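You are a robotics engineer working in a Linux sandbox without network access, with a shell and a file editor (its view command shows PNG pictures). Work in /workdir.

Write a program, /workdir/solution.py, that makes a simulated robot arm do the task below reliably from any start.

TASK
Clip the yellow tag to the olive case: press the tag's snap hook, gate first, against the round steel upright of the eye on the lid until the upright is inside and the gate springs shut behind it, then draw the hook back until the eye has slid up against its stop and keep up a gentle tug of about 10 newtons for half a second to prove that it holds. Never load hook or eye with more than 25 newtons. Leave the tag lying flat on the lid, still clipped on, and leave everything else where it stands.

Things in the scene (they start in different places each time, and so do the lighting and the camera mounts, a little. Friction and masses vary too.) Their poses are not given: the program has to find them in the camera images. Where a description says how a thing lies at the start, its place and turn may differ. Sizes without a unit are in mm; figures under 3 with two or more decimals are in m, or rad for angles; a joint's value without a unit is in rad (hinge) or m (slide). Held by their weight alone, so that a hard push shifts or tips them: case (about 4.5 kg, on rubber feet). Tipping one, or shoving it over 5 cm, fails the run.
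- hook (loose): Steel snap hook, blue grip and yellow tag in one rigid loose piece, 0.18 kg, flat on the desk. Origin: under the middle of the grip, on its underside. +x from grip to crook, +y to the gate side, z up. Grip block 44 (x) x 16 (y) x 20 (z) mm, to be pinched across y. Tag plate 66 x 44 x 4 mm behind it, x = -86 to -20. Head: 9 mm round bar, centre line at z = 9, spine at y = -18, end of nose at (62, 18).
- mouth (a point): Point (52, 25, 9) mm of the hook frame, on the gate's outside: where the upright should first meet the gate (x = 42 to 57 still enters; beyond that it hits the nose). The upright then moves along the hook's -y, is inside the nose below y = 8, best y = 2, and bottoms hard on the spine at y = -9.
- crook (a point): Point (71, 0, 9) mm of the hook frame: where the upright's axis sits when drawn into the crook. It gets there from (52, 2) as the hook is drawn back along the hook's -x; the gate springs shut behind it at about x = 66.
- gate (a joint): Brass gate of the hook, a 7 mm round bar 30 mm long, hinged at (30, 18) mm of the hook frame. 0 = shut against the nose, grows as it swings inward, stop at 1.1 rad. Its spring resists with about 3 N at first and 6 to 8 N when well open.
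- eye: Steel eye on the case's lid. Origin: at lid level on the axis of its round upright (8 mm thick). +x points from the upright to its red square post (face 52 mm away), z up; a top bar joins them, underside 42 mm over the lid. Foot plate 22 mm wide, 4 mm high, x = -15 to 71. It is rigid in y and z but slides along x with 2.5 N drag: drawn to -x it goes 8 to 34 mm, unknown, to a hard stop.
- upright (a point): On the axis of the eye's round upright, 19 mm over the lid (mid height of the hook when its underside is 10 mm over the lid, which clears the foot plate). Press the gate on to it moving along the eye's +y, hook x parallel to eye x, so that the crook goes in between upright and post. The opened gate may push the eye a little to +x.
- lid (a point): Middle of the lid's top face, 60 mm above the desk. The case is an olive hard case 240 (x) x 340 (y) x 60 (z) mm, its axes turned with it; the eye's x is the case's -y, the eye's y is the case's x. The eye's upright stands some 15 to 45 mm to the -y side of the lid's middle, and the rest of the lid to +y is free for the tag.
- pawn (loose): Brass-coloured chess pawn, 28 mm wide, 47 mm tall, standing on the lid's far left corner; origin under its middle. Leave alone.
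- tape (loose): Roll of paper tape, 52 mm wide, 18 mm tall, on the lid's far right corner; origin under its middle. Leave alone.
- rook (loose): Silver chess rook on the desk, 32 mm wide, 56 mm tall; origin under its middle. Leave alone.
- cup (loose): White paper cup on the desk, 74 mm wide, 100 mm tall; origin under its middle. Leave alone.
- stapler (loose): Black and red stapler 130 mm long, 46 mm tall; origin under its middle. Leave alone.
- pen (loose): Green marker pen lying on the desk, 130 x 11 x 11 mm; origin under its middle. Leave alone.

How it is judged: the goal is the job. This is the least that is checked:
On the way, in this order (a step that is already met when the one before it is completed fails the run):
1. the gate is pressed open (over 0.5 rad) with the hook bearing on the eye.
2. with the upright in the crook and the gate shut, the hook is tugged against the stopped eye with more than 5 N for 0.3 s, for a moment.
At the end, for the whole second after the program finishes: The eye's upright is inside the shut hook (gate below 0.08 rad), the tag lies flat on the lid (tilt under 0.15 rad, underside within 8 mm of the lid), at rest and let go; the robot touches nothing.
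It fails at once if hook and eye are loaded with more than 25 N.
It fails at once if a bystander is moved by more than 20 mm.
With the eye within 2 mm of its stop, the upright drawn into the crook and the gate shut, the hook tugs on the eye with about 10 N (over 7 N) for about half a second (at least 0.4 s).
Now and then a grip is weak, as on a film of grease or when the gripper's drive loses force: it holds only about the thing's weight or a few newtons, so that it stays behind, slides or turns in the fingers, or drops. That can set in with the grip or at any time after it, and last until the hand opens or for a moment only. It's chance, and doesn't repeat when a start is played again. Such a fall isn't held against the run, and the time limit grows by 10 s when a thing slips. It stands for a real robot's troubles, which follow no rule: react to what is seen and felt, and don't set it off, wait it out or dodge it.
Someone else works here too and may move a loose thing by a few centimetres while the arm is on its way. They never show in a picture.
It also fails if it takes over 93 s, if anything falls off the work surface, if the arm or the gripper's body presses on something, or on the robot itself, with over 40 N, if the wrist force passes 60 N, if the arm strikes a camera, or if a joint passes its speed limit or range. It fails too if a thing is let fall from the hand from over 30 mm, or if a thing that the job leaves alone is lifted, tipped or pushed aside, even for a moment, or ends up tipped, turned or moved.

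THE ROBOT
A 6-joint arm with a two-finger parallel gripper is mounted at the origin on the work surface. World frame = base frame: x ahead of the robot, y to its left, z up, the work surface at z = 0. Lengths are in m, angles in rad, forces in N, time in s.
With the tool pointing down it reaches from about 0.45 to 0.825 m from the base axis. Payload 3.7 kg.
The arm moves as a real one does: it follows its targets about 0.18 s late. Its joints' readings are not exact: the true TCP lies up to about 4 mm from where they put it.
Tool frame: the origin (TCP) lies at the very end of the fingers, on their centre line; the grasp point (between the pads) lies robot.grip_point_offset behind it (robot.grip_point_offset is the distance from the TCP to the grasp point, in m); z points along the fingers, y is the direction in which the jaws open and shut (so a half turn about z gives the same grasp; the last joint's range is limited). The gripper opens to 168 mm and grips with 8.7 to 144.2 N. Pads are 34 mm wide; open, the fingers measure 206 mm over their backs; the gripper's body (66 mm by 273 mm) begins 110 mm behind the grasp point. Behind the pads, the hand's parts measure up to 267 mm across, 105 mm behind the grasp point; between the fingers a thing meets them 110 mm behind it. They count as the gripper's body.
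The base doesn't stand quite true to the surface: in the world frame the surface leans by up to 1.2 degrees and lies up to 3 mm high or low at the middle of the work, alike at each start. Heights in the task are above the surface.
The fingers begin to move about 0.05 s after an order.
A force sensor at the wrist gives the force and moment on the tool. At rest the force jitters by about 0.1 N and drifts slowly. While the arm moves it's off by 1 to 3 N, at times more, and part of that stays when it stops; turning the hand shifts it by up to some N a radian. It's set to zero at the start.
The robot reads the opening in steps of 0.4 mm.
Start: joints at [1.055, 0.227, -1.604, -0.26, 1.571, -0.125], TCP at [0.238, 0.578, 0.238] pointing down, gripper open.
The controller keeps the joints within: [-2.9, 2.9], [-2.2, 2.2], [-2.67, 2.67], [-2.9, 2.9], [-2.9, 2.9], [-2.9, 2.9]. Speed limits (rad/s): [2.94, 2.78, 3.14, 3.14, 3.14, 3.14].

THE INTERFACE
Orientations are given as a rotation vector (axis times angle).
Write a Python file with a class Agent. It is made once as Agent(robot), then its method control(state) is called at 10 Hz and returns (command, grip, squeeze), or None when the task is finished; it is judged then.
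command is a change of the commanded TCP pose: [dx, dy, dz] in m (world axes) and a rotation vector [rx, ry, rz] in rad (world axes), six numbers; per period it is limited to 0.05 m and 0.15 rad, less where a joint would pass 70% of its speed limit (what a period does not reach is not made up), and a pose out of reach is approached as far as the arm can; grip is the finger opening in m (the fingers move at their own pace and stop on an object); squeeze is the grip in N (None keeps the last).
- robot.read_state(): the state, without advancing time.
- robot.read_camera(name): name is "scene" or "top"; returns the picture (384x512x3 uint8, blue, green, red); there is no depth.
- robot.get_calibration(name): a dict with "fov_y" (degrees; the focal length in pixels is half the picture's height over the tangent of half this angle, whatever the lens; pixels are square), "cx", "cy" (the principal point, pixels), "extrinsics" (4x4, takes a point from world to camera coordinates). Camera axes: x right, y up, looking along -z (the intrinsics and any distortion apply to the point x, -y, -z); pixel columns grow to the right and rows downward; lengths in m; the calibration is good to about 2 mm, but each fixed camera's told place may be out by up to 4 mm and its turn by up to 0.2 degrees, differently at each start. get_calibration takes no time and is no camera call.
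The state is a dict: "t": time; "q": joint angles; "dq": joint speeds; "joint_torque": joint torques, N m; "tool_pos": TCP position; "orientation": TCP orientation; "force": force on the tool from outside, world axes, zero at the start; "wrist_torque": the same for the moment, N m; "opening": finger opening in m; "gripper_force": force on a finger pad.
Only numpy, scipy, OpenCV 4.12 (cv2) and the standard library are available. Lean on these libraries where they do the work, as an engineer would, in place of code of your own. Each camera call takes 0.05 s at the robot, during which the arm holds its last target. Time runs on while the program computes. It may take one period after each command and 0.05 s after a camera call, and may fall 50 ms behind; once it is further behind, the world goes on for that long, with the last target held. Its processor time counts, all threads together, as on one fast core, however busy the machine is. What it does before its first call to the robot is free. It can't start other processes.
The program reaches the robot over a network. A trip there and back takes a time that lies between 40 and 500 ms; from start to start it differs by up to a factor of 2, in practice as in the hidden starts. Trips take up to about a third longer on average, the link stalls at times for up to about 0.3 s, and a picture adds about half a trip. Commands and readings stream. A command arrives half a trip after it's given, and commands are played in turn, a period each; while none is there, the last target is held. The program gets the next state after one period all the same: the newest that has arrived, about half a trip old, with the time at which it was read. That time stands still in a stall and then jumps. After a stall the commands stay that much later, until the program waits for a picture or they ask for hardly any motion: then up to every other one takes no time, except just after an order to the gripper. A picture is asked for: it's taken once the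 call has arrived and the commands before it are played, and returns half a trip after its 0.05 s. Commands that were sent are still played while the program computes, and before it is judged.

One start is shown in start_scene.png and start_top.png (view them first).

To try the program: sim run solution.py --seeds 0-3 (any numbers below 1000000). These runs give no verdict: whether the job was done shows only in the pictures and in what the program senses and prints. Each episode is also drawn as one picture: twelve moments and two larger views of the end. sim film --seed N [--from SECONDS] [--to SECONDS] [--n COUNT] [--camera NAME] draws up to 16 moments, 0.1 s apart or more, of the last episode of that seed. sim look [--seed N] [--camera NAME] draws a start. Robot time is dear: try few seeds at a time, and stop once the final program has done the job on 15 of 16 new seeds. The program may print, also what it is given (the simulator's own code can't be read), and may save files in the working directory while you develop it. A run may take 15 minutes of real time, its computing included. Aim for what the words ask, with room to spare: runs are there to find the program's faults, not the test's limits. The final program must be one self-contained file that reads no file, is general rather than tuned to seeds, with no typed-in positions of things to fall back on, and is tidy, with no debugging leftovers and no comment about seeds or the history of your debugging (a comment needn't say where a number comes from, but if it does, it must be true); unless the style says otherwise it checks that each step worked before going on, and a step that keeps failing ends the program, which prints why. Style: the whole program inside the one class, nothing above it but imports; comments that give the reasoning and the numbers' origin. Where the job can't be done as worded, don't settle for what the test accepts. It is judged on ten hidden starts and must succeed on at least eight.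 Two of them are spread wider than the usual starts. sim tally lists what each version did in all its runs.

View /workdir/start_scene.png

View /workdir/start_top.png

```bash
cd /workdir; ls -la; sim --help; sim run --help; sim look --help; sim film --help; nproc; python3 -c "import cv2,scipy,numpy;print(cv2.__version__,scipy.__version__,numpy.__version__)"
```

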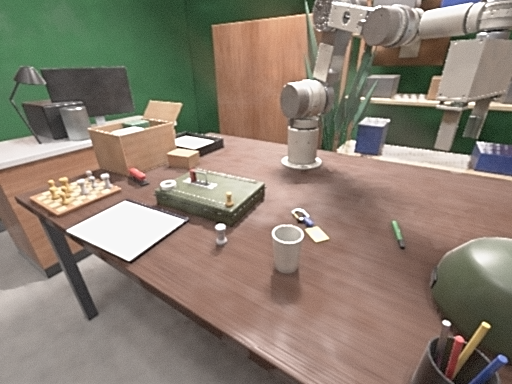

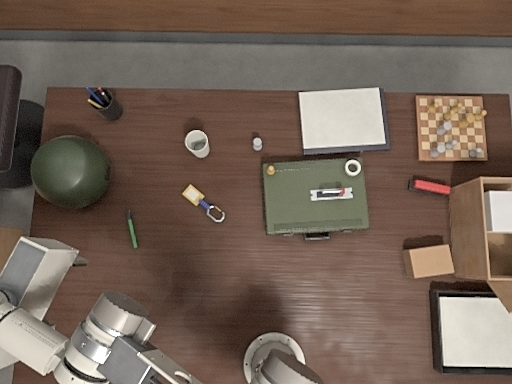

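```text
total 592
drwxr-xr-x  3 agent agent   4096 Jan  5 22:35 .
drwxr-xr-x 23 root  root    4096 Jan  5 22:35 ..
drwxr-xr-x  2 agent agent   4096 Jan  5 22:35 pics
-rw-r--r--  1 agent agent 315306 Jan  1  1970 start_scene.png
-rw-r--r--  1 agent agent 274754 Jan  1  1970 start_top.png
usage: sim [-h] {run,look,film,tally} ...

positional arguments:
  {run,look,film,tally}

options:
  -h, --help            show this help message and exit
usage: sim run [-h] [--seeds SEEDS] [--film] program

positional arguments:
  program

options:
  -h, --help     show this help message and exit
  --seeds SEEDS
  --film
usage: sim look [-h] [--seed SEED] [--camera CAMERA]

options:
  -h, --help       show this help message and exit
  --seed SEED
  --camera CAMERA
usage: sim film [-h] [--seed SEED] [--from START] [--to STOP] [--n N]
                [--camera CAMERA]

options:
  -h, --help       show this help message and exit
  --seed SEED
  --from START
  --to STOP
  --n N
  --camera CAMERA
4
4.12.0 1.16.1 2.3.5
```

```bash
cd /workdir; mkdir -p dev data; cat > dev/grab.py <<'E'
import numpy as np, cv2, pickle, time, os
class Agent:
    def __init__(s, robot):
        s.r=robot
    def control(s, st):
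        r=s.r
        d={'st':st,'off':r.grip_point_offset}
        for n in ('scene','top'):
            d[n]=[r.read_camera(n) for _ in range(3)]
            d[n+'_cal']=r.get_calibration(n)
            print(r.read_state()['t'])
        k=len(os.listdir('/workdir/data'))
        pickle.dump(d,open('/workdir/data/g%d.pkl'%k,'wb'))
        print(k,st,d['off'],d['scene_cal'],d['top_cal'],[a for a in dir(r) if a[0]!='_'])
        return None
E
time sim run dev/grab.py --seeds 0; ls data pics; time sim look --seed 1; sim look --seed 1 --camera top; sim tally
```

```text
seed 0: ran (2.74 s)
  peaks (forces smoothed over 0.04 s; joint_speed as a share of its limit): {'wrist_N': 0.03, 'joint_speed': 0.0}
  printed:
    0.6333
    1.3833
    0 {'t': 0.0, 'q': array([ 1.05490675,  0.22662199, -1.60495584, -0.25952816,  1.5708142 ,
           -0.12510624]), 'dq': array([ 0.00063852, -0.00049835, -0.0009177 ,  0.00026175, -0.00055255,
           -0.00021663]), 'joint_torque': array([-6.80125367e-01, -4.92173162e+01,  3.38142802e+01, -8.87609812e+00,
           -5.64554726e-02,  1.11158834e-02]), 'tool_pos': array([0.23783701, 0.57750664, 0.23795897]), 'orientation': array([ 2.61001174e+00,  1.74757263e+00, -1.77206169e-03]), 'force': array([0., 0., 0.]), 'wrist_torque': array([-5.36676866e-05, -7.55121496e-04,  4.56780846e-04]), 'gripper_force': 0.0, 'opening': 0.167926} 0.0115 {'fov_y': 73.83629513928295, 'cx': 251.2764092374147, 'cy': 191.57829966761906, 'extrinsics': array([[-0.58875204,  0.80824537,  0.01050988,  0.28507689],
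           [-0.36543373, -0.27774633,  0.88843411,  0.14436076],
           [ 0.72099183,  0.51922673,  0.45888384, -1.31221657],
           [ 0.        ,  0.        ,  0.        ,  1.        ]])} {'fov_y': 54.472842344572605, 'cx': 261.2630536575281, 'cy': 194.91428267891465, 'extrinsics': array([[-0.0057762 , -0.99992949,  0.01037508,  0.02205896],
           [ 0.9880476 , -0.00410871,  0.15409429, -0.55002344],
           [-0.1540408 ,  0.01114116,  0.98800167, -1.20971244],
           [ 0.        ,  0.        ,  0.        ,  1.        ]])} ['IKError', 'get_calibration', 'grip_point_offset', 'read_camera', 'read_state']
1 run
data:
g0.pkl

pics:
picture: /workdir/pics/look_1.png
picture: /workdir/pics/look_2.png
version 1, dev/grab.py: 1 runs, on seeds 0; peak wrist force 0 N, highest fall 0 mm, largest shift of a thing to be left alone 0 mm
The program as it stands hasn't run.

real	0m3.799s
user	0m0.019s
sys	0m0.015s

real	0m1.741s
user	0m0.022s
sys	0m0.011s
```

```bash
cd /workdir; python3 -c "
import cv2,pickle
for f in ['pics/look_1.png','pics/look_2.png']: print(cv2.imread(f).shape)
d=pickle.load(open('data/g0.pkl','rb'))
import numpy as np
a=d['top'];print(np.std(a[0].astype(float)-a[1]))
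t=a[0][140:260,160:400];cv2.imwrite('a.png',cv2.resize(t,None,fx=6,fy=6,interpolation=cv2.INTER_CUBIC))
t=d['scene'][0][150:270,130:370];cv2.imwrite('b.png',cv2.resize(t,None,fx=6,fy=6,interpolation=cv2.INTER_CUBIC))
"
```

View /workdir/pics/look_1.png

View /workdir/a.png

View /workdir/b.png

```text
(384, 512, 3)
(384, 512, 3)
2.866780602471209
```

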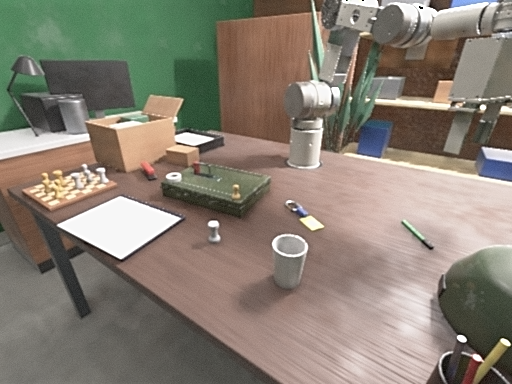

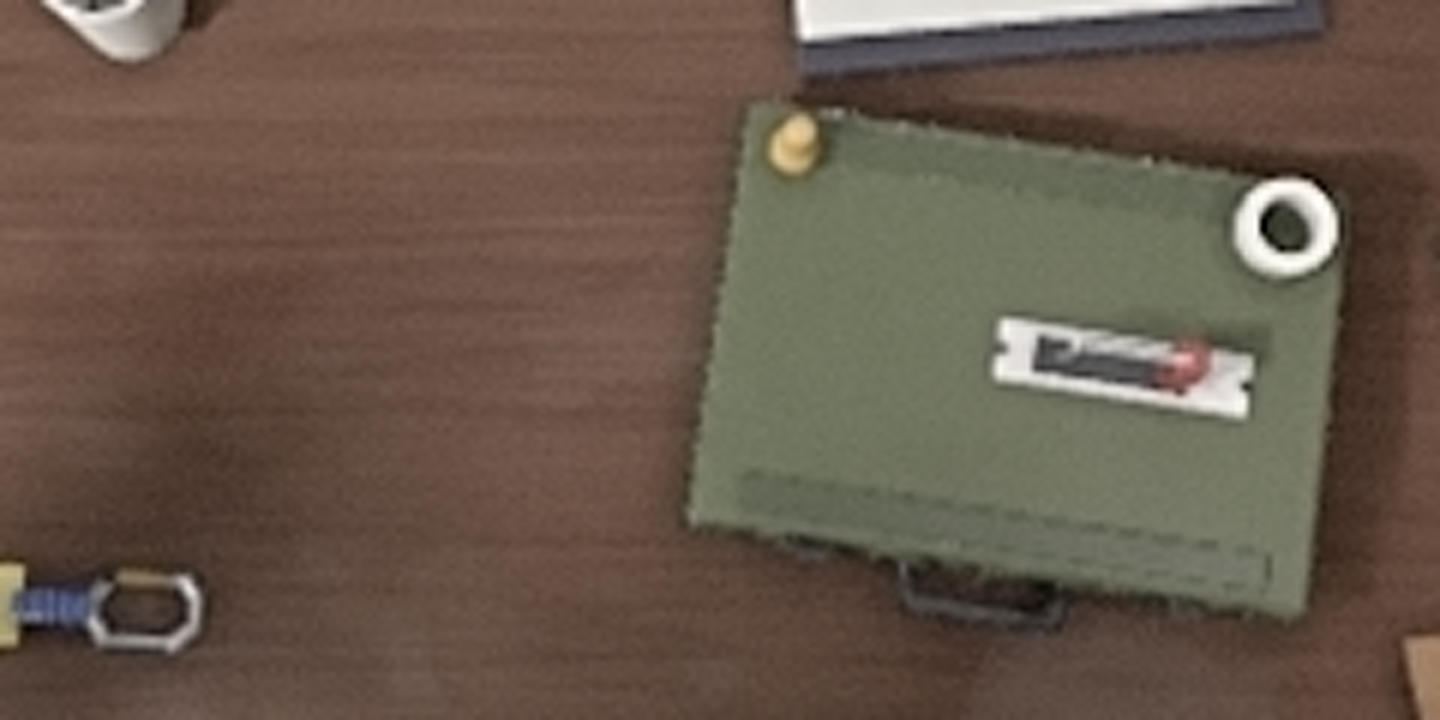

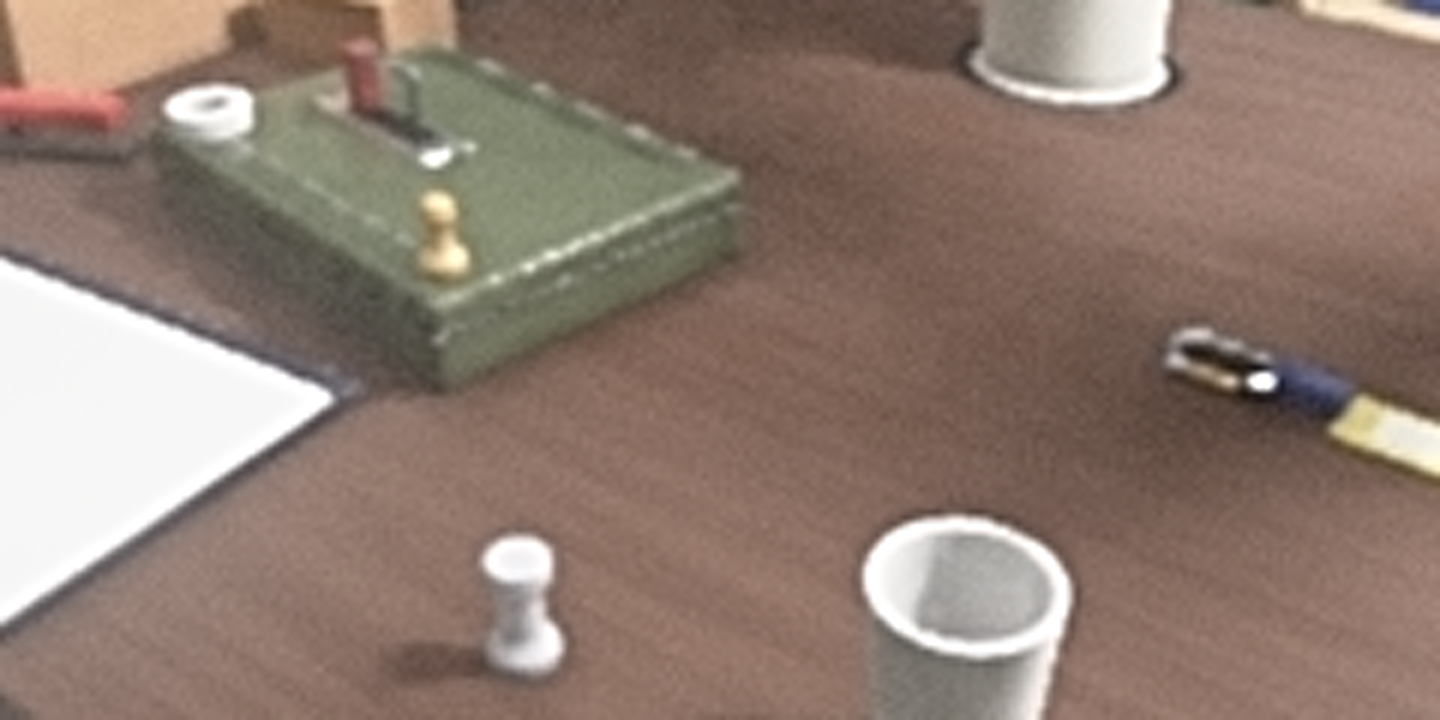

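```bash
cd /workdir; mkdir -p looks; for s in $(seq 0 39); do for c in top scene; do p=$(sim look --seed $s --camera $c | sed 's/picture: //'); mv $p looks/${c}_$s.png; done; done
python3 -c "
import cv2,numpy as np
ims=[cv2.imread('looks/top_%d.png'%s)[80:320,90:470] for s in range(20)]
cv2.imwrite('a.png',np.vstack([np.hstack(ims[i*4:i*4+4]) for i in range(5)]))
ims=[cv2.imread('looks/top_%d.png'%s)[80:320,90:470] for s in range(20,40)]
cv2.imwrite('c.png',np.vstack([np.hstack(ims[i*4:i*4+4]) for i in range(5)]))
ims=[cv2.imread('looks/scene_%d.png'%s)[100:320,70:450] for s in range(20)]
cv2.imwrite('b.png',np.vstack([np.hstack(ims[i*4:i*4+4]) for i in range(5)]))
"
```

View /workdir/a.png

View /workdir/c.png

View /workdir/b.png

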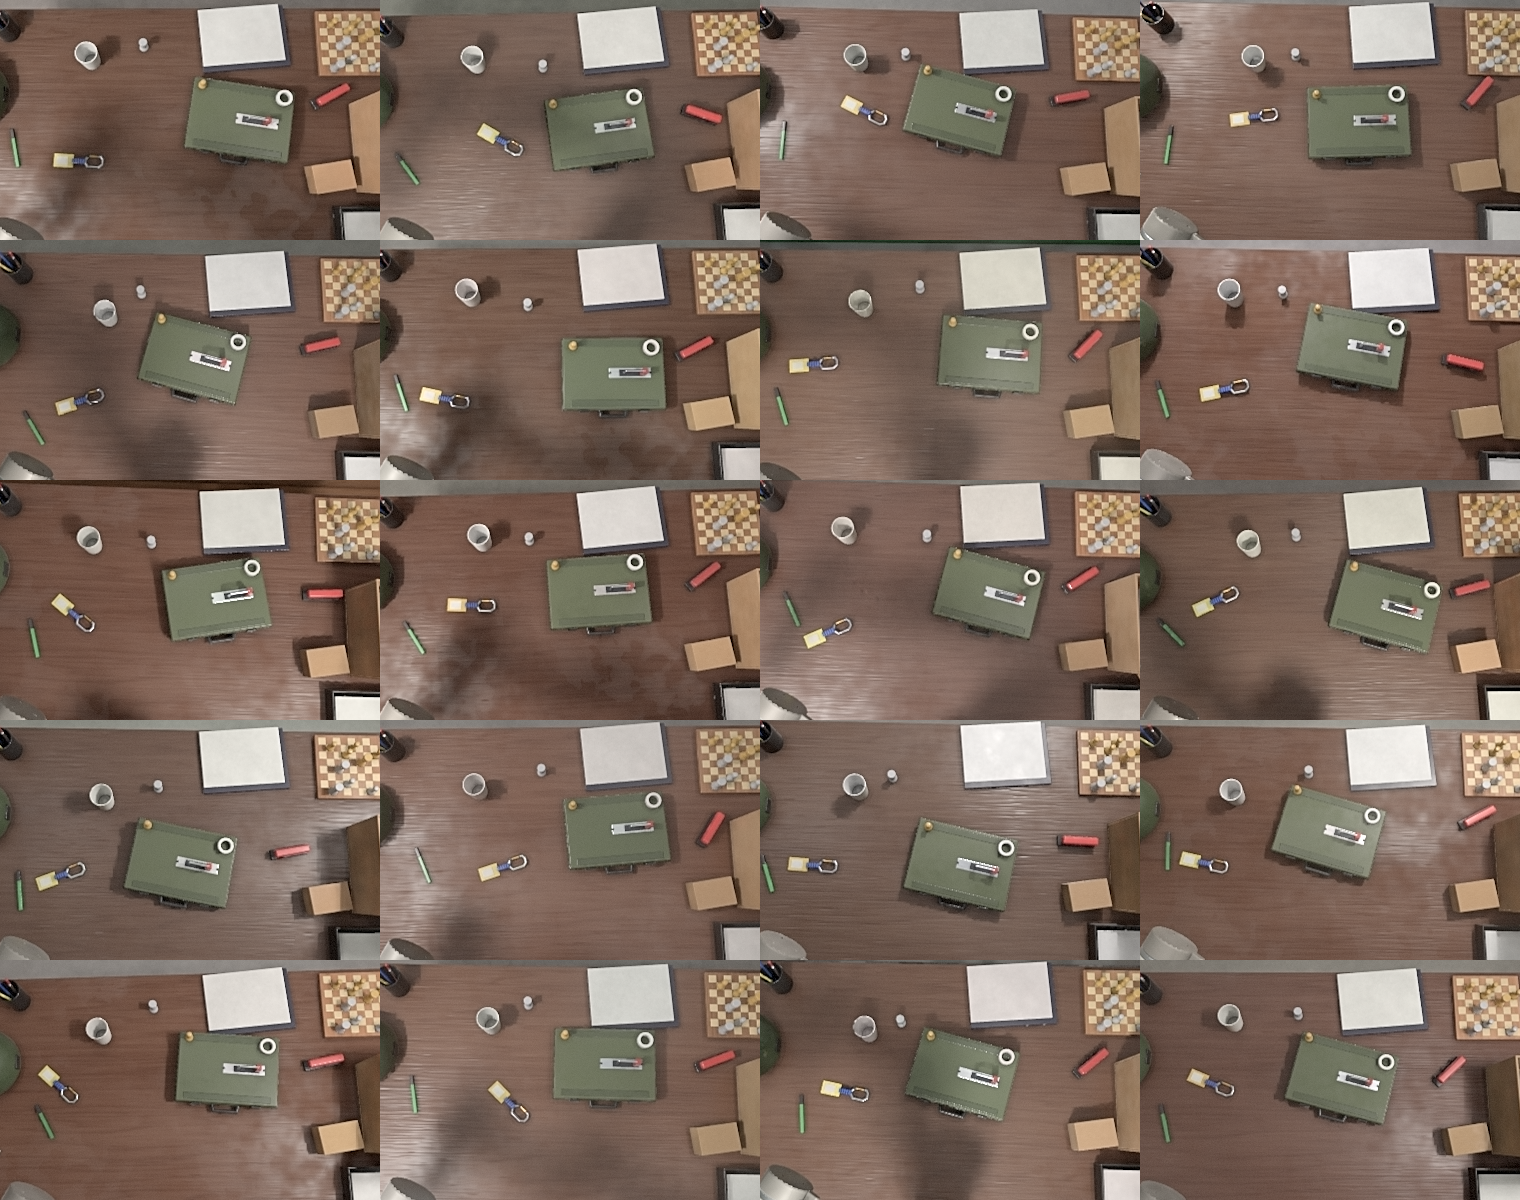

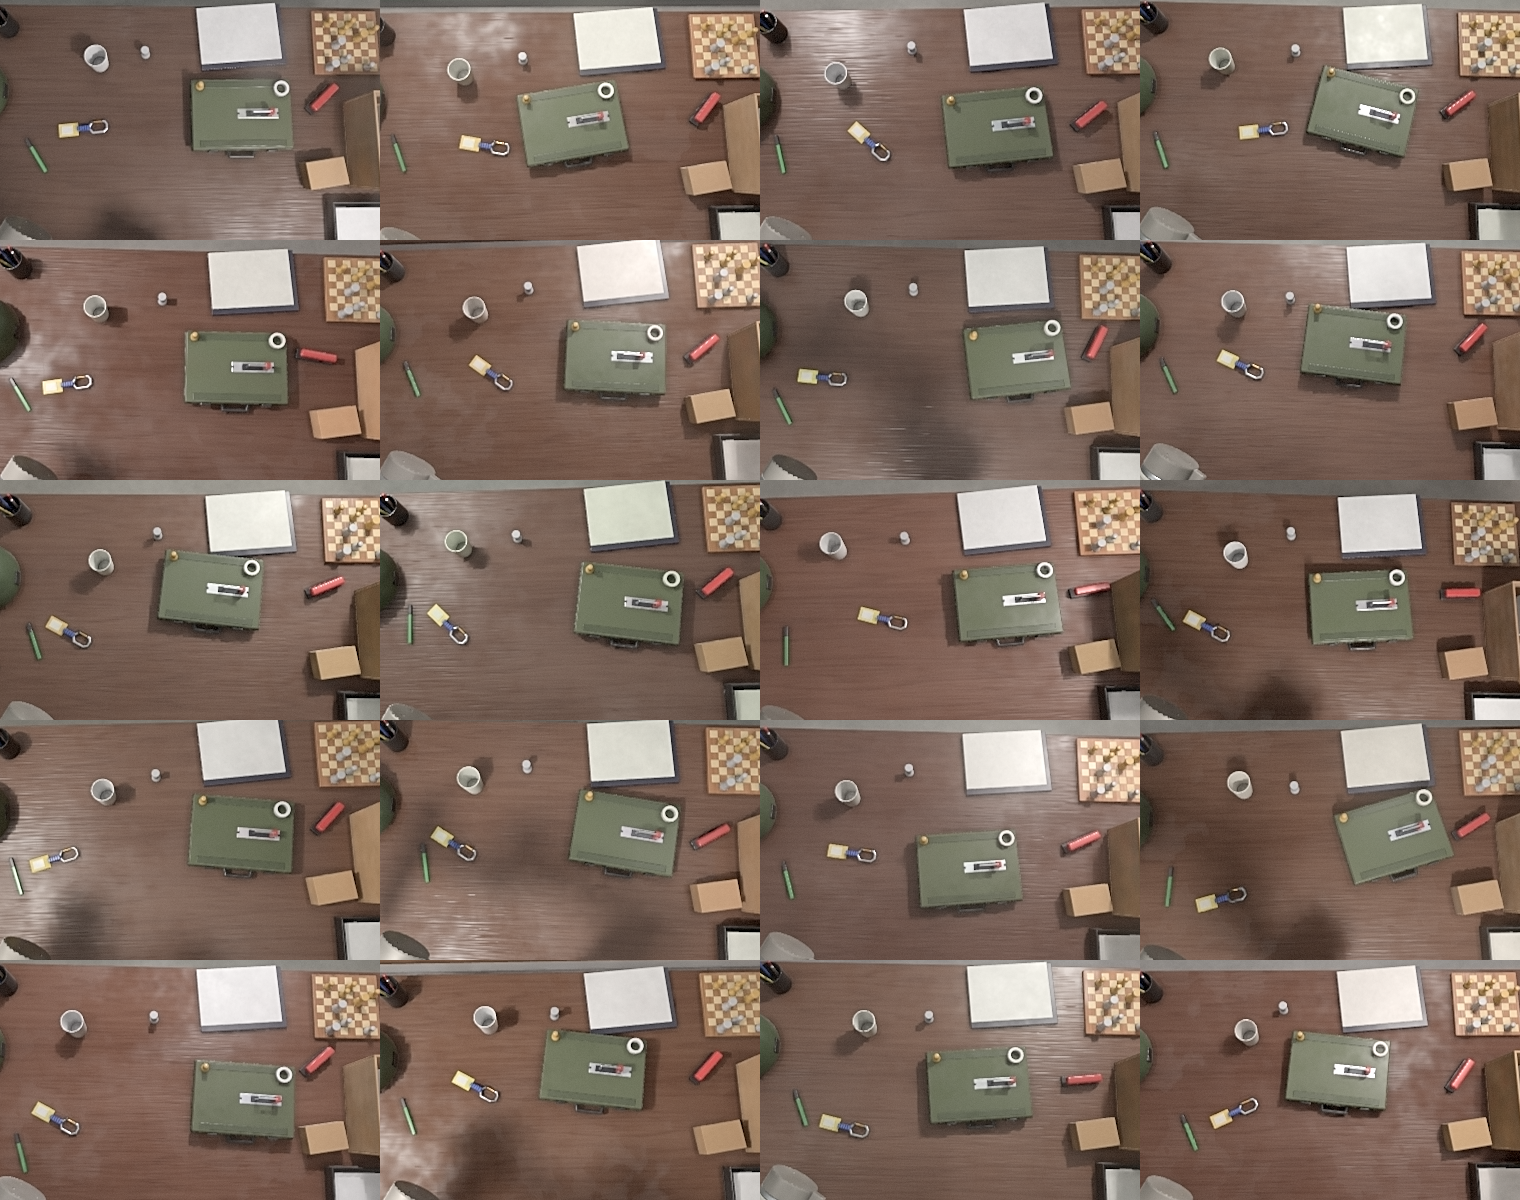

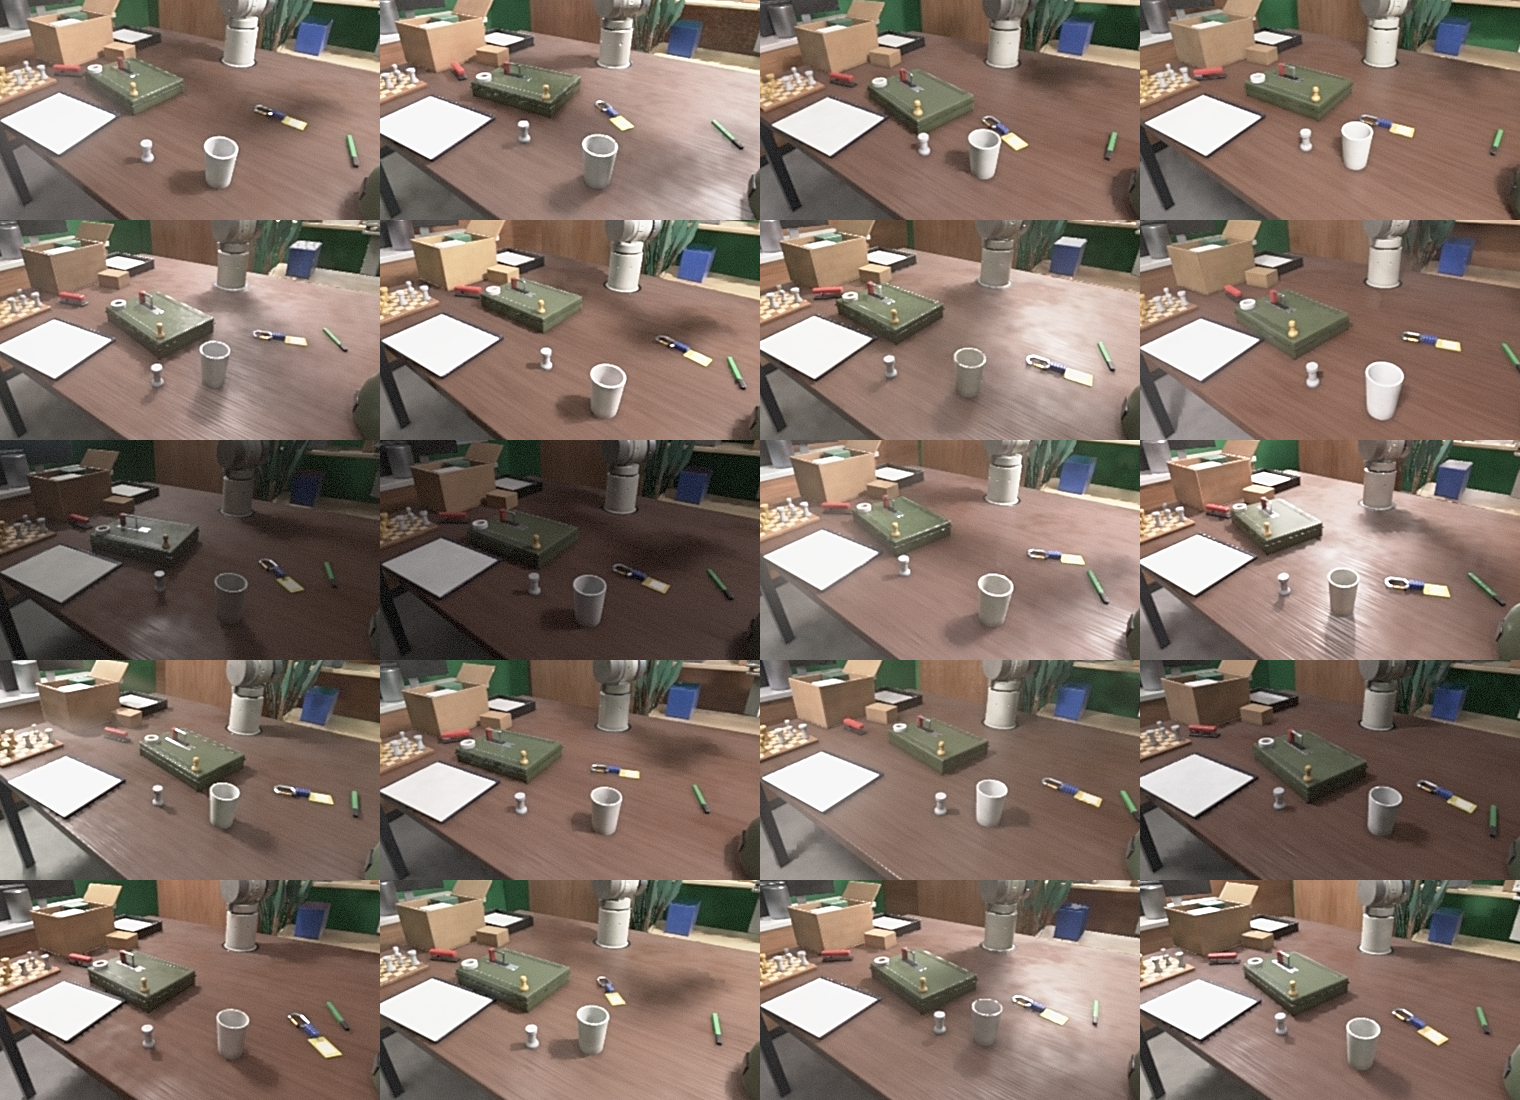

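```bash
cd /workdir; ls data; sed -i 's/range(3)/range(2)/; s/^        print(k,st.*/        print(k)/' dev/grab.py; for s in 1 2 3 4 5 6 7 8 9 10 11; do sim run dev/grab.py --seeds $s | tr '\n' ' '; echo; done; ls data
python3 -c "
import cv2,pickle,numpy as np
np.set_printoptions(precision=3,suppress=True)
for k in range(12):
    d=pickle.load(open('data/g%d.pkl'%k,'rb'))
    print(k,[(np.linalg.inv(d[n+'_cal']['extrinsics'])[:3,3],round(d[n+'_cal']['fov_y'],2),round(d[n+'_cal']['cx'],1)) for n in ('top','scene')], d['st']['tool_pos'])
"
```

```text
g0.pkl
seed 1: ran (2.57 s)   peaks (forces smoothed over 0.04 s; joint_speed as a share of its limit): {'wrist_N': 0.03, 'joint_speed': 0.0}   printed:     0.55     1.175     1 1 run 
seed 2: ran (2.3 s)   peaks (forces smoothed over 0.04 s; joint_speed as a share of its limit): {'wrist_N': 0.03, 'joint_speed': 0.0}   printed:     0.4667     0.9417     2 1 run 
seed 3: ran (2.2 s)   peaks (forces smoothed over 0.04 s; joint_speed as a share of its limit): {'wrist_N': 0.03, 'joint_speed': 0.0}   printed:     0.3833     0.85     3 1 run 
seed 4: ran (2.12 s)   peaks (forces smoothed over 0.04 s; joint_speed as a share of its limit): {'wrist_N': 0.03, 'joint_speed': 0.0}   printed:     0.3417     0.7667     4 1 run 
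seed 5: ran (2.29 s)   peaks (forces smoothed over 0.04 s; joint_speed as a share of its limit): {'wrist_N': 0.03, 'joint_speed': 0.0}   printed:     0.5167     0.9333     5 1 run 
seed 6: ran (2.18 s)   peaks (forces smoothed over 0.04 s; joint_speed as a share of its limit): {'wrist_N': 0.03, 'joint_speed': 0.0}   printed:     0.4     0.825     6 1 run 
seed 7: ran (2.32 s)   peaks (forces smoothed over 0.04 s; joint_speed as a share of its limit): {'wrist_N': 0.03, 'joint_speed': 0.0}   printed:     0.45     0.9417     7 1 run 
seed 8: ran (2.07 s)   peaks (forces smoothed over 0.04 s; joint_speed as a share of its limit): {'wrist_N': 0.03, 'joint_speed': 0.0}   printed:     0.3417     0.7333     8 1 run 
seed 9: ran (2.52 s)   peaks (forces smoothed over 0.04 s; joint_speed as a share of its limit): {'wrist_N': 0.03, 'joint_speed': 0.0}   printed:     0.5083     1.1417     9 1 run 
seed 10: ran (2.24 s)   peaks (forces smoothed over 0.04 s; joint_speed as a share of its limit): {'wrist_N': 0.03, 'joint_speed': 0.0}   printed:     0.4083     0.8833     10 1 run 
seed 11: ran (2.23 s)   peaks (forces smoothed over 0.04 s; joint_speed as a share of its limit): {'wrist_N': 0.03, 'joint_speed': 0.0}   printed:     0.4     0.875     11 1 run 
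g0.pkl
g1.pkl
g10.pkl
g11.pkl
g2.pkl
g3.pkl
g4.pkl
g5.pkl
g6.pkl
g7.pkl
g8.pkl
g9.pkl
0 [(array([0.357, 0.033, 1.28 ]), 54.47, 261.3), (array([1.167, 0.491, 0.471]), 73.84, 251.3)] [0.238 0.578 0.238]
1 [(array([0.343, 0.043, 1.303]), 54.47, 261.3), (array([1.168, 0.469, 0.435]), 73.84, 251.3)] [0.238 0.578 0.238]
2 [(array([0.352, 0.061, 1.305]), 54.47, 261.3), (array([1.186, 0.495, 0.458]), 73.84, 251.3)] [0.238 0.578 0.238]
3 [(array([0.366, 0.044, 1.307]), 54.47, 261.3), (array([1.185, 0.48 , 0.46 ]), 73.84, 251.3)] [0.238 0.578 0.238]
4 [(array([0.343, 0.031, 1.307]), 54.47, 261.3), (array([1.183, 0.505, 0.457]), 73.84, 251.3)] [0.238 0.578 0.238]
5 [(array([0.351, 0.056, 1.294]), 54.47, 261.3), (array([1.172, 0.477, 0.458]), 73.84, 251.3)] [0.238 0.578 0.238]
6 [(array([0.379, 0.029, 1.294]), 54.47, 261.3), (array([1.168, 0.483, 0.464]), 73.84, 251.3)] [0.238 0.578 0.238]
7 [(array([0.34 , 0.035, 1.286]), 54.47, 261.3), (array([1.161, 0.472, 0.433]), 73.84, 251.3)] [0.238 0.578 0.238]
8 [(array([0.373, 0.053, 1.296]), 54.47, 261.3), (array([1.198, 0.489, 0.432]), 73.84, 251.3)] [0.238 0.578 0.238]
9 [(array([0.351, 0.042, 1.306]), 54.47, 261.3), (array([1.175, 0.497, 0.444]), 73.84, 251.3)] [0.238 0.578 0.238]
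10 [(array([0.378, 0.035, 1.312]), 54.47, 261.3), (array([1.17 , 0.494, 0.455]), 73.84, 251.3)] [0.238 0.578 0.238]
11 [(array([0.35 , 0.036, 1.312]), 54.47, 261.3), (array([1.162, 0.507, 0.457]), 73.84, 251.3)] [0.238 0.578 0.238]
```

```bash
cd /workdir; cat > dev/common.py <<'E'
import cv2,pickle,numpy as np
np.set_printoptions(precision=4,suppress=True,linewidth=160)
def load(k): return pickle.load(open('/workdir/data/g%d.pkl'%k,'rb'))
def Pm(c):
    f=192/np.tan(np.radians(c['fov_y'])/2)
    K=np.array([[f,0,c['cx']],[0,f,c['cy']],[0,0,1]])
    return K@np.diag([1,-1,-1])@np.array(c['extrinsics'])[:3]
def proj(P,X):
    h=np.asarray(X)@P[:,:3].T+P[:,3]; return h[...,:2]/h[...,2:]
def back(P,uv,z):
    H=np.c_[P[:,0],P[:,1],P[:,2]*z+P[:,3]]
    uv=np.atleast_2d(uv); h=np.c_[uv,np.ones(len(uv))]@np.linalg.inv(H).T
    return h[:,:2]/h[:,2:]
def rect(im,P,o,yaw,z,xr,yr,res):
    xs=np.arange(xr[0],xr[1],res);ys=np.arange(yr[1],yr[0],-res)
    X,Y=np.meshgrid(xs,ys);c,s=np.cos(yaw),np.sin(yaw)
    W=np.stack([o[0]+c*X-s*Y,o[1]+s*X+c*Y,X*0+z],-1)
    uv=proj(P,W).astype(np.float32)
    return cv2.remap(im,uv[...,0],uv[...,1],cv2.INTER_CUBIC)
def coarse(d):
    im=np.mean(d['top'],0).astype(np.float32);P=Pm(d['top_cal'])
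    b,g,r=cv2.split(cv2.GaussianBlur(im,(0,0),.7))
    m=((g>r)&(g>b+8)).astype(np.uint8); m[:,:150]=0
    m=cv2.morphologyEx(m,cv2.MORPH_OPEN,np.ones((3,3)))
    n,l,st,c=cv2.connectedComponentsWithStats(m);i=1+np.argmax(st[1:,4])
    pts=back(P,np.argwhere(l==i)[:,::-1],.06)
    (cx,cy),(w,h),a=cv2.minAreaRect((pts*1000).astype(np.float32))
    a=(a+45)%90-45
    m=((b>r+20)&(b>g+15)).astype(np.uint8);m[:130]=0;m[:,280:]=0
    n,l,st,c=cv2.connectedComponentsWithStats(m);i=1+np.argmax(st[1:,4]);pb=back(P,c[i],.02)[0]
    m=((np.minimum(r,g)-b>45));q=back(P,np.argwhere(m)[:,::-1],.004);q=q[np.linalg.norm(q-pb,axis=1)<.1].mean(0)
    return im,P,(cx/1e3,cy/1e3,np.radians(a),w,h),(pb[0],pb[1],np.arctan2(*(pb-q)[::-1]))
E
cat > dev/v1.py <<'E'
from common import *
A=[];B=[]
for k in range(12):
    d=load(k);im,P,c,h=coarse(d);print(k,np.array(c),np.array(h))
    A.append(rect(im,P,c,c[2]-np.pi/2,.06,(-.03,.17),(-.05,.05),.0004))
    B.append(rect(im,P,h,h[2],.01,(-.1,.1),(-.05,.05),.0004))
for n,I in (('a',A),('b',B)):
    cv2.imwrite('/workdir/%s.png'%n,np.vstack([np.hstack(I[i*3:i*3+3]) for i in range(4)]))
E
cd dev; python3 v1.py
```

View /workdir/a.png

View /workdir/b.png

```text
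0 [  0.5311  -0.2063  -0.1642 331.3657 234.8621] [ 0.4     0.3282 -2.0216]
1 [   1.1348   -0.238    -0.0157 1335.9783  272.8559] [ 0.4664  0.2053 -2.0325]
2 [  0.5737  -0.0761  -0.2437 329.8173 240.2777] [ 0.5654  0.2494 -2.0161]
3 [   1.1734   -0.1894    0.0238  142.9472 1306.1829] [ 0.5245  0.243  -1.3349]
4 [  0.5414  -0.0382  -0.2508 327.2955 235.2744] [ 0.394  0.349 -0.945]
5 [  0.4731  -0.1817  -0.0096 333.6026 234.7324] [ 0.4002  0.3814 -1.8109]
6 [   1.1036   -0.2307    0.0197  325.07   1307.014 ] [ 0.5228  0.4191 -1.4151]
7 [  0.581   -0.0935  -0.1619 327.2771 237.445 ] [ 0.4246  0.3333 -1.3626]
8 [  0.5377  -0.1352   0.1759 235.576  329.8402] [ 0.4757  0.3415 -2.2393]
9 [  0.5657  -0.1326   0.0425 230.4534 326.7351] [ 0.5341  0.3024 -1.5611]
10 [  0.539   -0.177   -0.2449 329.1795 235.1622] [ 0.3954  0.363  -1.1024]
11 [  0.5072  -0.2077  -0.2743 331.2963 235.5316] [ 0.5369  0.3744 -1.07  ]
[ WARN:0@0.539] global loadsave.cpp:1063 imwrite_ Unsupported depth image for selected encoder is fallbacked to CV_8U.
```

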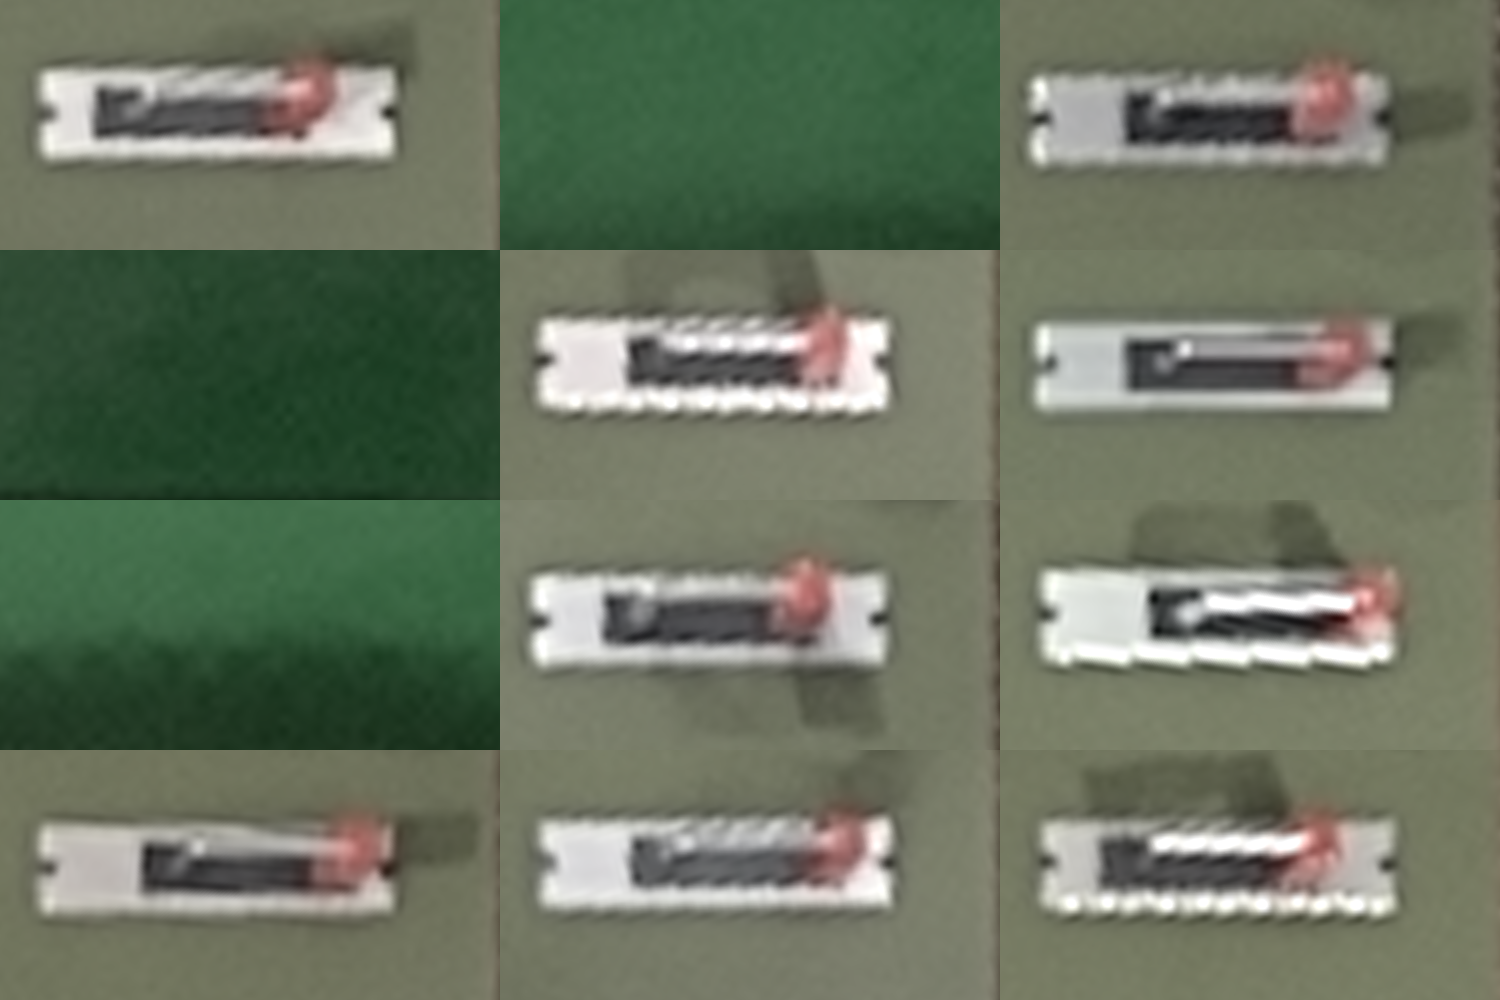

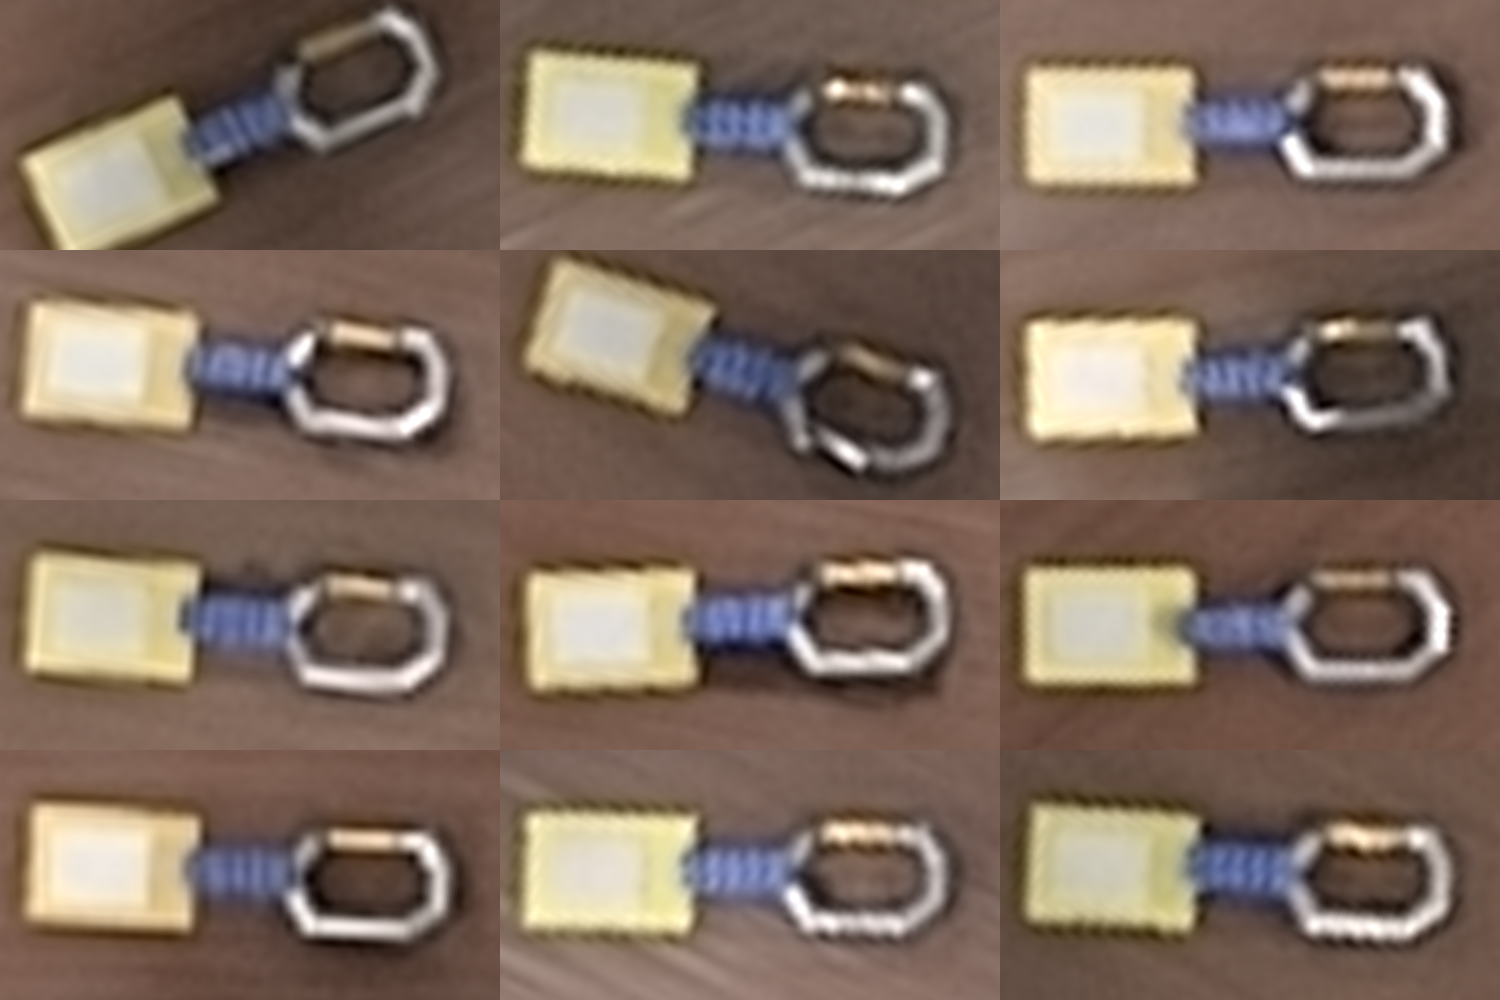

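```bash
cd /workdir/dev; cat > fit0.py <<'E'
from common import *
from scipy.optimize import least_squares
from scipy.special import expit
import itertools,time
def box(x,y,z): return np.array(list(itertools.product(x,y,z)),float)/1e3,0
def bar(a,b,r): return np.array([a,b],float)/1e3,r/1e3
def place(pts,p):
    c,s=np.cos(p[3]),np.sin(p[3]); return pts@np.array([[c,s,0],[-s,c,0],[0,0,1]])+p[:3]
def depth(P,part,pose,px):
    W=place(part[0],pose);uv=proj(P,W)
    if part[1]:
        f=np.linalg.norm(np.cross(P[0,:3],P[2,:3]));r=part[1]*f/(P[2]@np.r_[W.mean(0),1])
        d=uv[1]-uv[0];t=np.clip((px-uv[0])@d/(d@d+1e-9),0,1)
        return r-np.linalg.norm(px-uv[0]-t[:,None]*d,axis=1)
    h=uv[cv2.convexHull(uv.astype(np.float32),returnPoints=False)[:,0]]
    e=np.roll(h,-1,0)-h;n=np.c_[-e[:,1],e[:,0]];n/=np.linalg.norm(n,axis=1)[:,None]
    return (px@n.T-(h*n).sum(1)).min(1)
G=np.stack(np.meshgrid(np.arange(512),np.arange(384)),-1).reshape(-1,2)
def roi(P,parts,pose):
    c=proj(P,pose[:3]);g=G[np.abs(G-c).max(1)<60]
    return g[np.max([depth(P,p,pose,g) for p in parts],0)>-3]
def res(im,P,parts,pose,px,full=False):
    left=np.ones(len(px));A=[]
    for p in parts:
        a=expit(depth(P,p,pose,px)/.25);A.append(a*left);left=left*(1-a)
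    q=(px-px.mean(0))/30
    A=np.c_[np.array(A).T,left,left[:,None]*q];y=im[px[:,1],px[:,0]]
    c=np.linalg.solve(A.T@A+1e-2*np.eye(A.shape[1]),A.T@y)
    return (A@c-y).ravel()
def hook(s):
    ring=[(30,18),(s[0],s[1]),(s[0],-s[1]),(s[2],-18),(s[3],-18),(s[4],-s[5]),(s[4],s[6]),(s[7],18),(62,18)]
    return [box((-22,22),(-8,8),(0,20)),bar((30,18,9),(60,18,9),3.5)]+[bar((*a,9),(*b,9),4.5) for a,b in zip(ring,ring[1:])]+[box((s[8],s[9]),(-s[10],s[10]),(4,4.1)),box((-86,-20),(-22,22),(0,4))]
def eye(s,o):
    return [box((52,s[0]),(-s[1],s[1]),(4,s[2])),bar((0,0,46),(52,0,46),4),bar((0,0,4),(0,0,46),4),box((-15,71),(-11,11),(0,4)),box((o-s[3],o+s[3]),(-s[4],s[4]),(0,1))]
if __name__=='__main__':
  D=[]
  for k in range(12):
    d=load(k)
    for t in d['top']: t[:85]=0
    D.append(coarse(d))
  s0=np.array([23,7,31,66,79.5,7,8,71,-75,-37,16.]);S=[]
  for k,(im,P,c,h) in enumerate(D):
    if k in(0,4):continue
    v=np.r_[h[0]*1e3,h[1]*1e3,h[2]*100];pose=lambda v:np.array([v[0]/1e3,v[1]/1e3,0,v[2]/100])
    t=time.time()
    for _ in range(2):
        px=roi(P,hook(s0),pose(v));v=least_squares(lambda v:res(im,P,hook(s0),pose(v),px),v,ftol=1e-4).x
    t=time.time()-t
    r=least_squares(lambda v:res(im,P,hook(v[3:]),pose(v),px),np.r_[v,s0],ftol=1e-4);print(k,round(t,2),v.round(1),r.x.round(1));S.append(r.x[3:])
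  print(np.median(S,0))
  s0=np.array([68,8,54,71,18.]);S=[]
  for k,(im,P,c,h) in enumerate(D):
    a=c[2]-np.pi/2
    v=np.r_[c[0]*1e3+33*np.cos(a),c[1]*1e3+33*np.sin(a),a*100,24];pose=lambda v:np.array([v[0]/1e3,v[1]/1e3,.06,v[2]/100])
    for _ in range(2):
        px=roi(P,eye(s0,v[3]),pose(v));v=least_squares(lambda v:res(im,P,eye(s0,v[3]),pose(v),px),v,ftol=1e-4).x
    r=least_squares(lambda v:res(im,P,eye(v[4:],v[3]),pose(v),px),np.r_[v,s0],ftol=1e-4);print(k,round(a*100,1),v.round(1),r.x.round(1));S.append(r.x[4:])
  print(np.median(S,0))
E
OMP_NUM_THREADS=1 python3 fit0.py
```

```text
1 0.17 [ 468.3  210.  -211.5] [ 468.3  209.9 -211.3   10.3   -5.9   30.7   65.3   78.9   10.    11.2   68.9  -74.4  -41.6   13.1]
2 0.15 [ 568.3  254.5 -201.5] [ 568.2  253.7 -201.1   17.     1.2   27.    66.2   78.6   10.3    7.5   70.1  -77.2  -41.5   13.7]
3 0.12 [ 525.2  248.2 -140.8] [ 525.2  247.9 -140.7   16.6    3.1   31.4   66.5   78.6    8.4   12.7   69.2  -77.2  -40.2   15. ]
5 0.16 [ 400.8  386.8 -179.6] [ 400.8  386.3 -179.4   16.1    0.9   29.5   62.8   79.     8.2    9.6   70.1  -76.9  -42.7   13.3]
6 0.16 [ 522.4  424.3 -148.8] [ 522.4  424.1 -148.8   21.3    7.7   30.6   66.1   78.8    8.     9.8   72.3  -75.5  -41.5   13.5]
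7 0.17 [ 425.2  338.1 -132.5] [ 425.2  338.2 -132.6   13.3   -4.3   31.2   66.7   79.5    8.2   10.3   71.5  -75.7  -39.7   14.1]
8 0.18 [ 478.5  345.9 -223.7] [ 478.8  346.2 -223.4   14.7   -4.3   30.5   68.6   80.6    8.1    5.9   72.4  -73.6  -39.8   13.3]
9 0.18 [ 534.6  307.  -163.4] [ 534.5  306.5 -163.3   11.5   -6.1   29.7   64.3   78.9    9.5    8.3   71.4  -78.5  -39.8   15.8]
10 0.22 [ 393.4  368.5 -113.5] [ 393.6  368.2 -113.5   16.7    2.    29.9   65.3   78.7    7.8    8.7   70.9  -76.3  -38.9   15.2]
11 0.14 [ 536.4  378.4 -114.1] [ 536.3  378.4 -114.1   16.7   -0.2   30.9   66.5   79.3    7.7    9.9   71.8  -74.3  -40.4   13.9]
[ 16.3466   0.3305  30.5551  66.1464  78.9192   8.1741   9.7007  71.1349 -76.0015 -40.3111  13.7917]
0 -173.5 [ 532.6 -229.3 -173.5   33.9] [ 532.6 -229.1 -173.7   34.5   69.5    7.2   55.5   69.5   16.9]
1 -144.9 [ 505.2 -158.2 -145.2   21.6] [ 505.2 -158.2 -145.2   21.9   64.    10.1   71.2   68.6   16.4]
2 -181.5 [ 568.  -110.1 -180.8   17.6] [ 568.  -109.8 -180.9   17.7   71.9    8.8   46.7   69.5   17.1]
3 -151.8 [ 515.9 -133.6 -152.5   31.5] [ 515.8 -133.5 -152.    31.5   70.1   10.1   42.9   70.6   16.6]
4 -182.2 [ 537.3  -73.8 -182.3   19.9] [ 537.2  -74.1 -182.3   19.5   68.9   12.2   33.1   68.7   17.6]
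5 -158.0 [ 476.8 -216.9 -157.2   18.8] [ 477.  -216.7 -157.8   19.1   65.4   10.1   74.1   69.9   16.6]
6 -164.5 [ 559.8 -224.8 -162.6    9.8] [ 559.8 -224.7 -162.6    9.9   66.6   10.9   52.5   69.    17.5]
7 -173.3 [ 579.3 -120.  -172.4   26.5] [ 579.3 -119.8 -172.6   26.8   70.3    7.3   41.9   69.5   16.9]
8 -139.5 [ 549.4 -178.6 -139.5   12.4] [ 549.4 -178.4 -139.6   12.4   61.3   12.4   81.3   69.4   18.2]
9 -152.8 [ 570.4 -174.  -152.2   13.3] [ 570.4 -173.7 -152.4   14.5   73.2    9.3   45.6   69.5   16.9]
10 -181.6 [ 535.1 -213.5 -180.3   19.5] [ 535.1 -213.6 -180.7   19.8   66.9    8.9   56.6   68.8   16.7]
11 -184.5 [ 504.3 -233.5 -185.7   30.9] [ 504.3 -233.3 -185.7   31.5   69.1    9.    51.    69.2   17.9]
[68.9719  9.673  51.7242 69.4561 16.8858]
```

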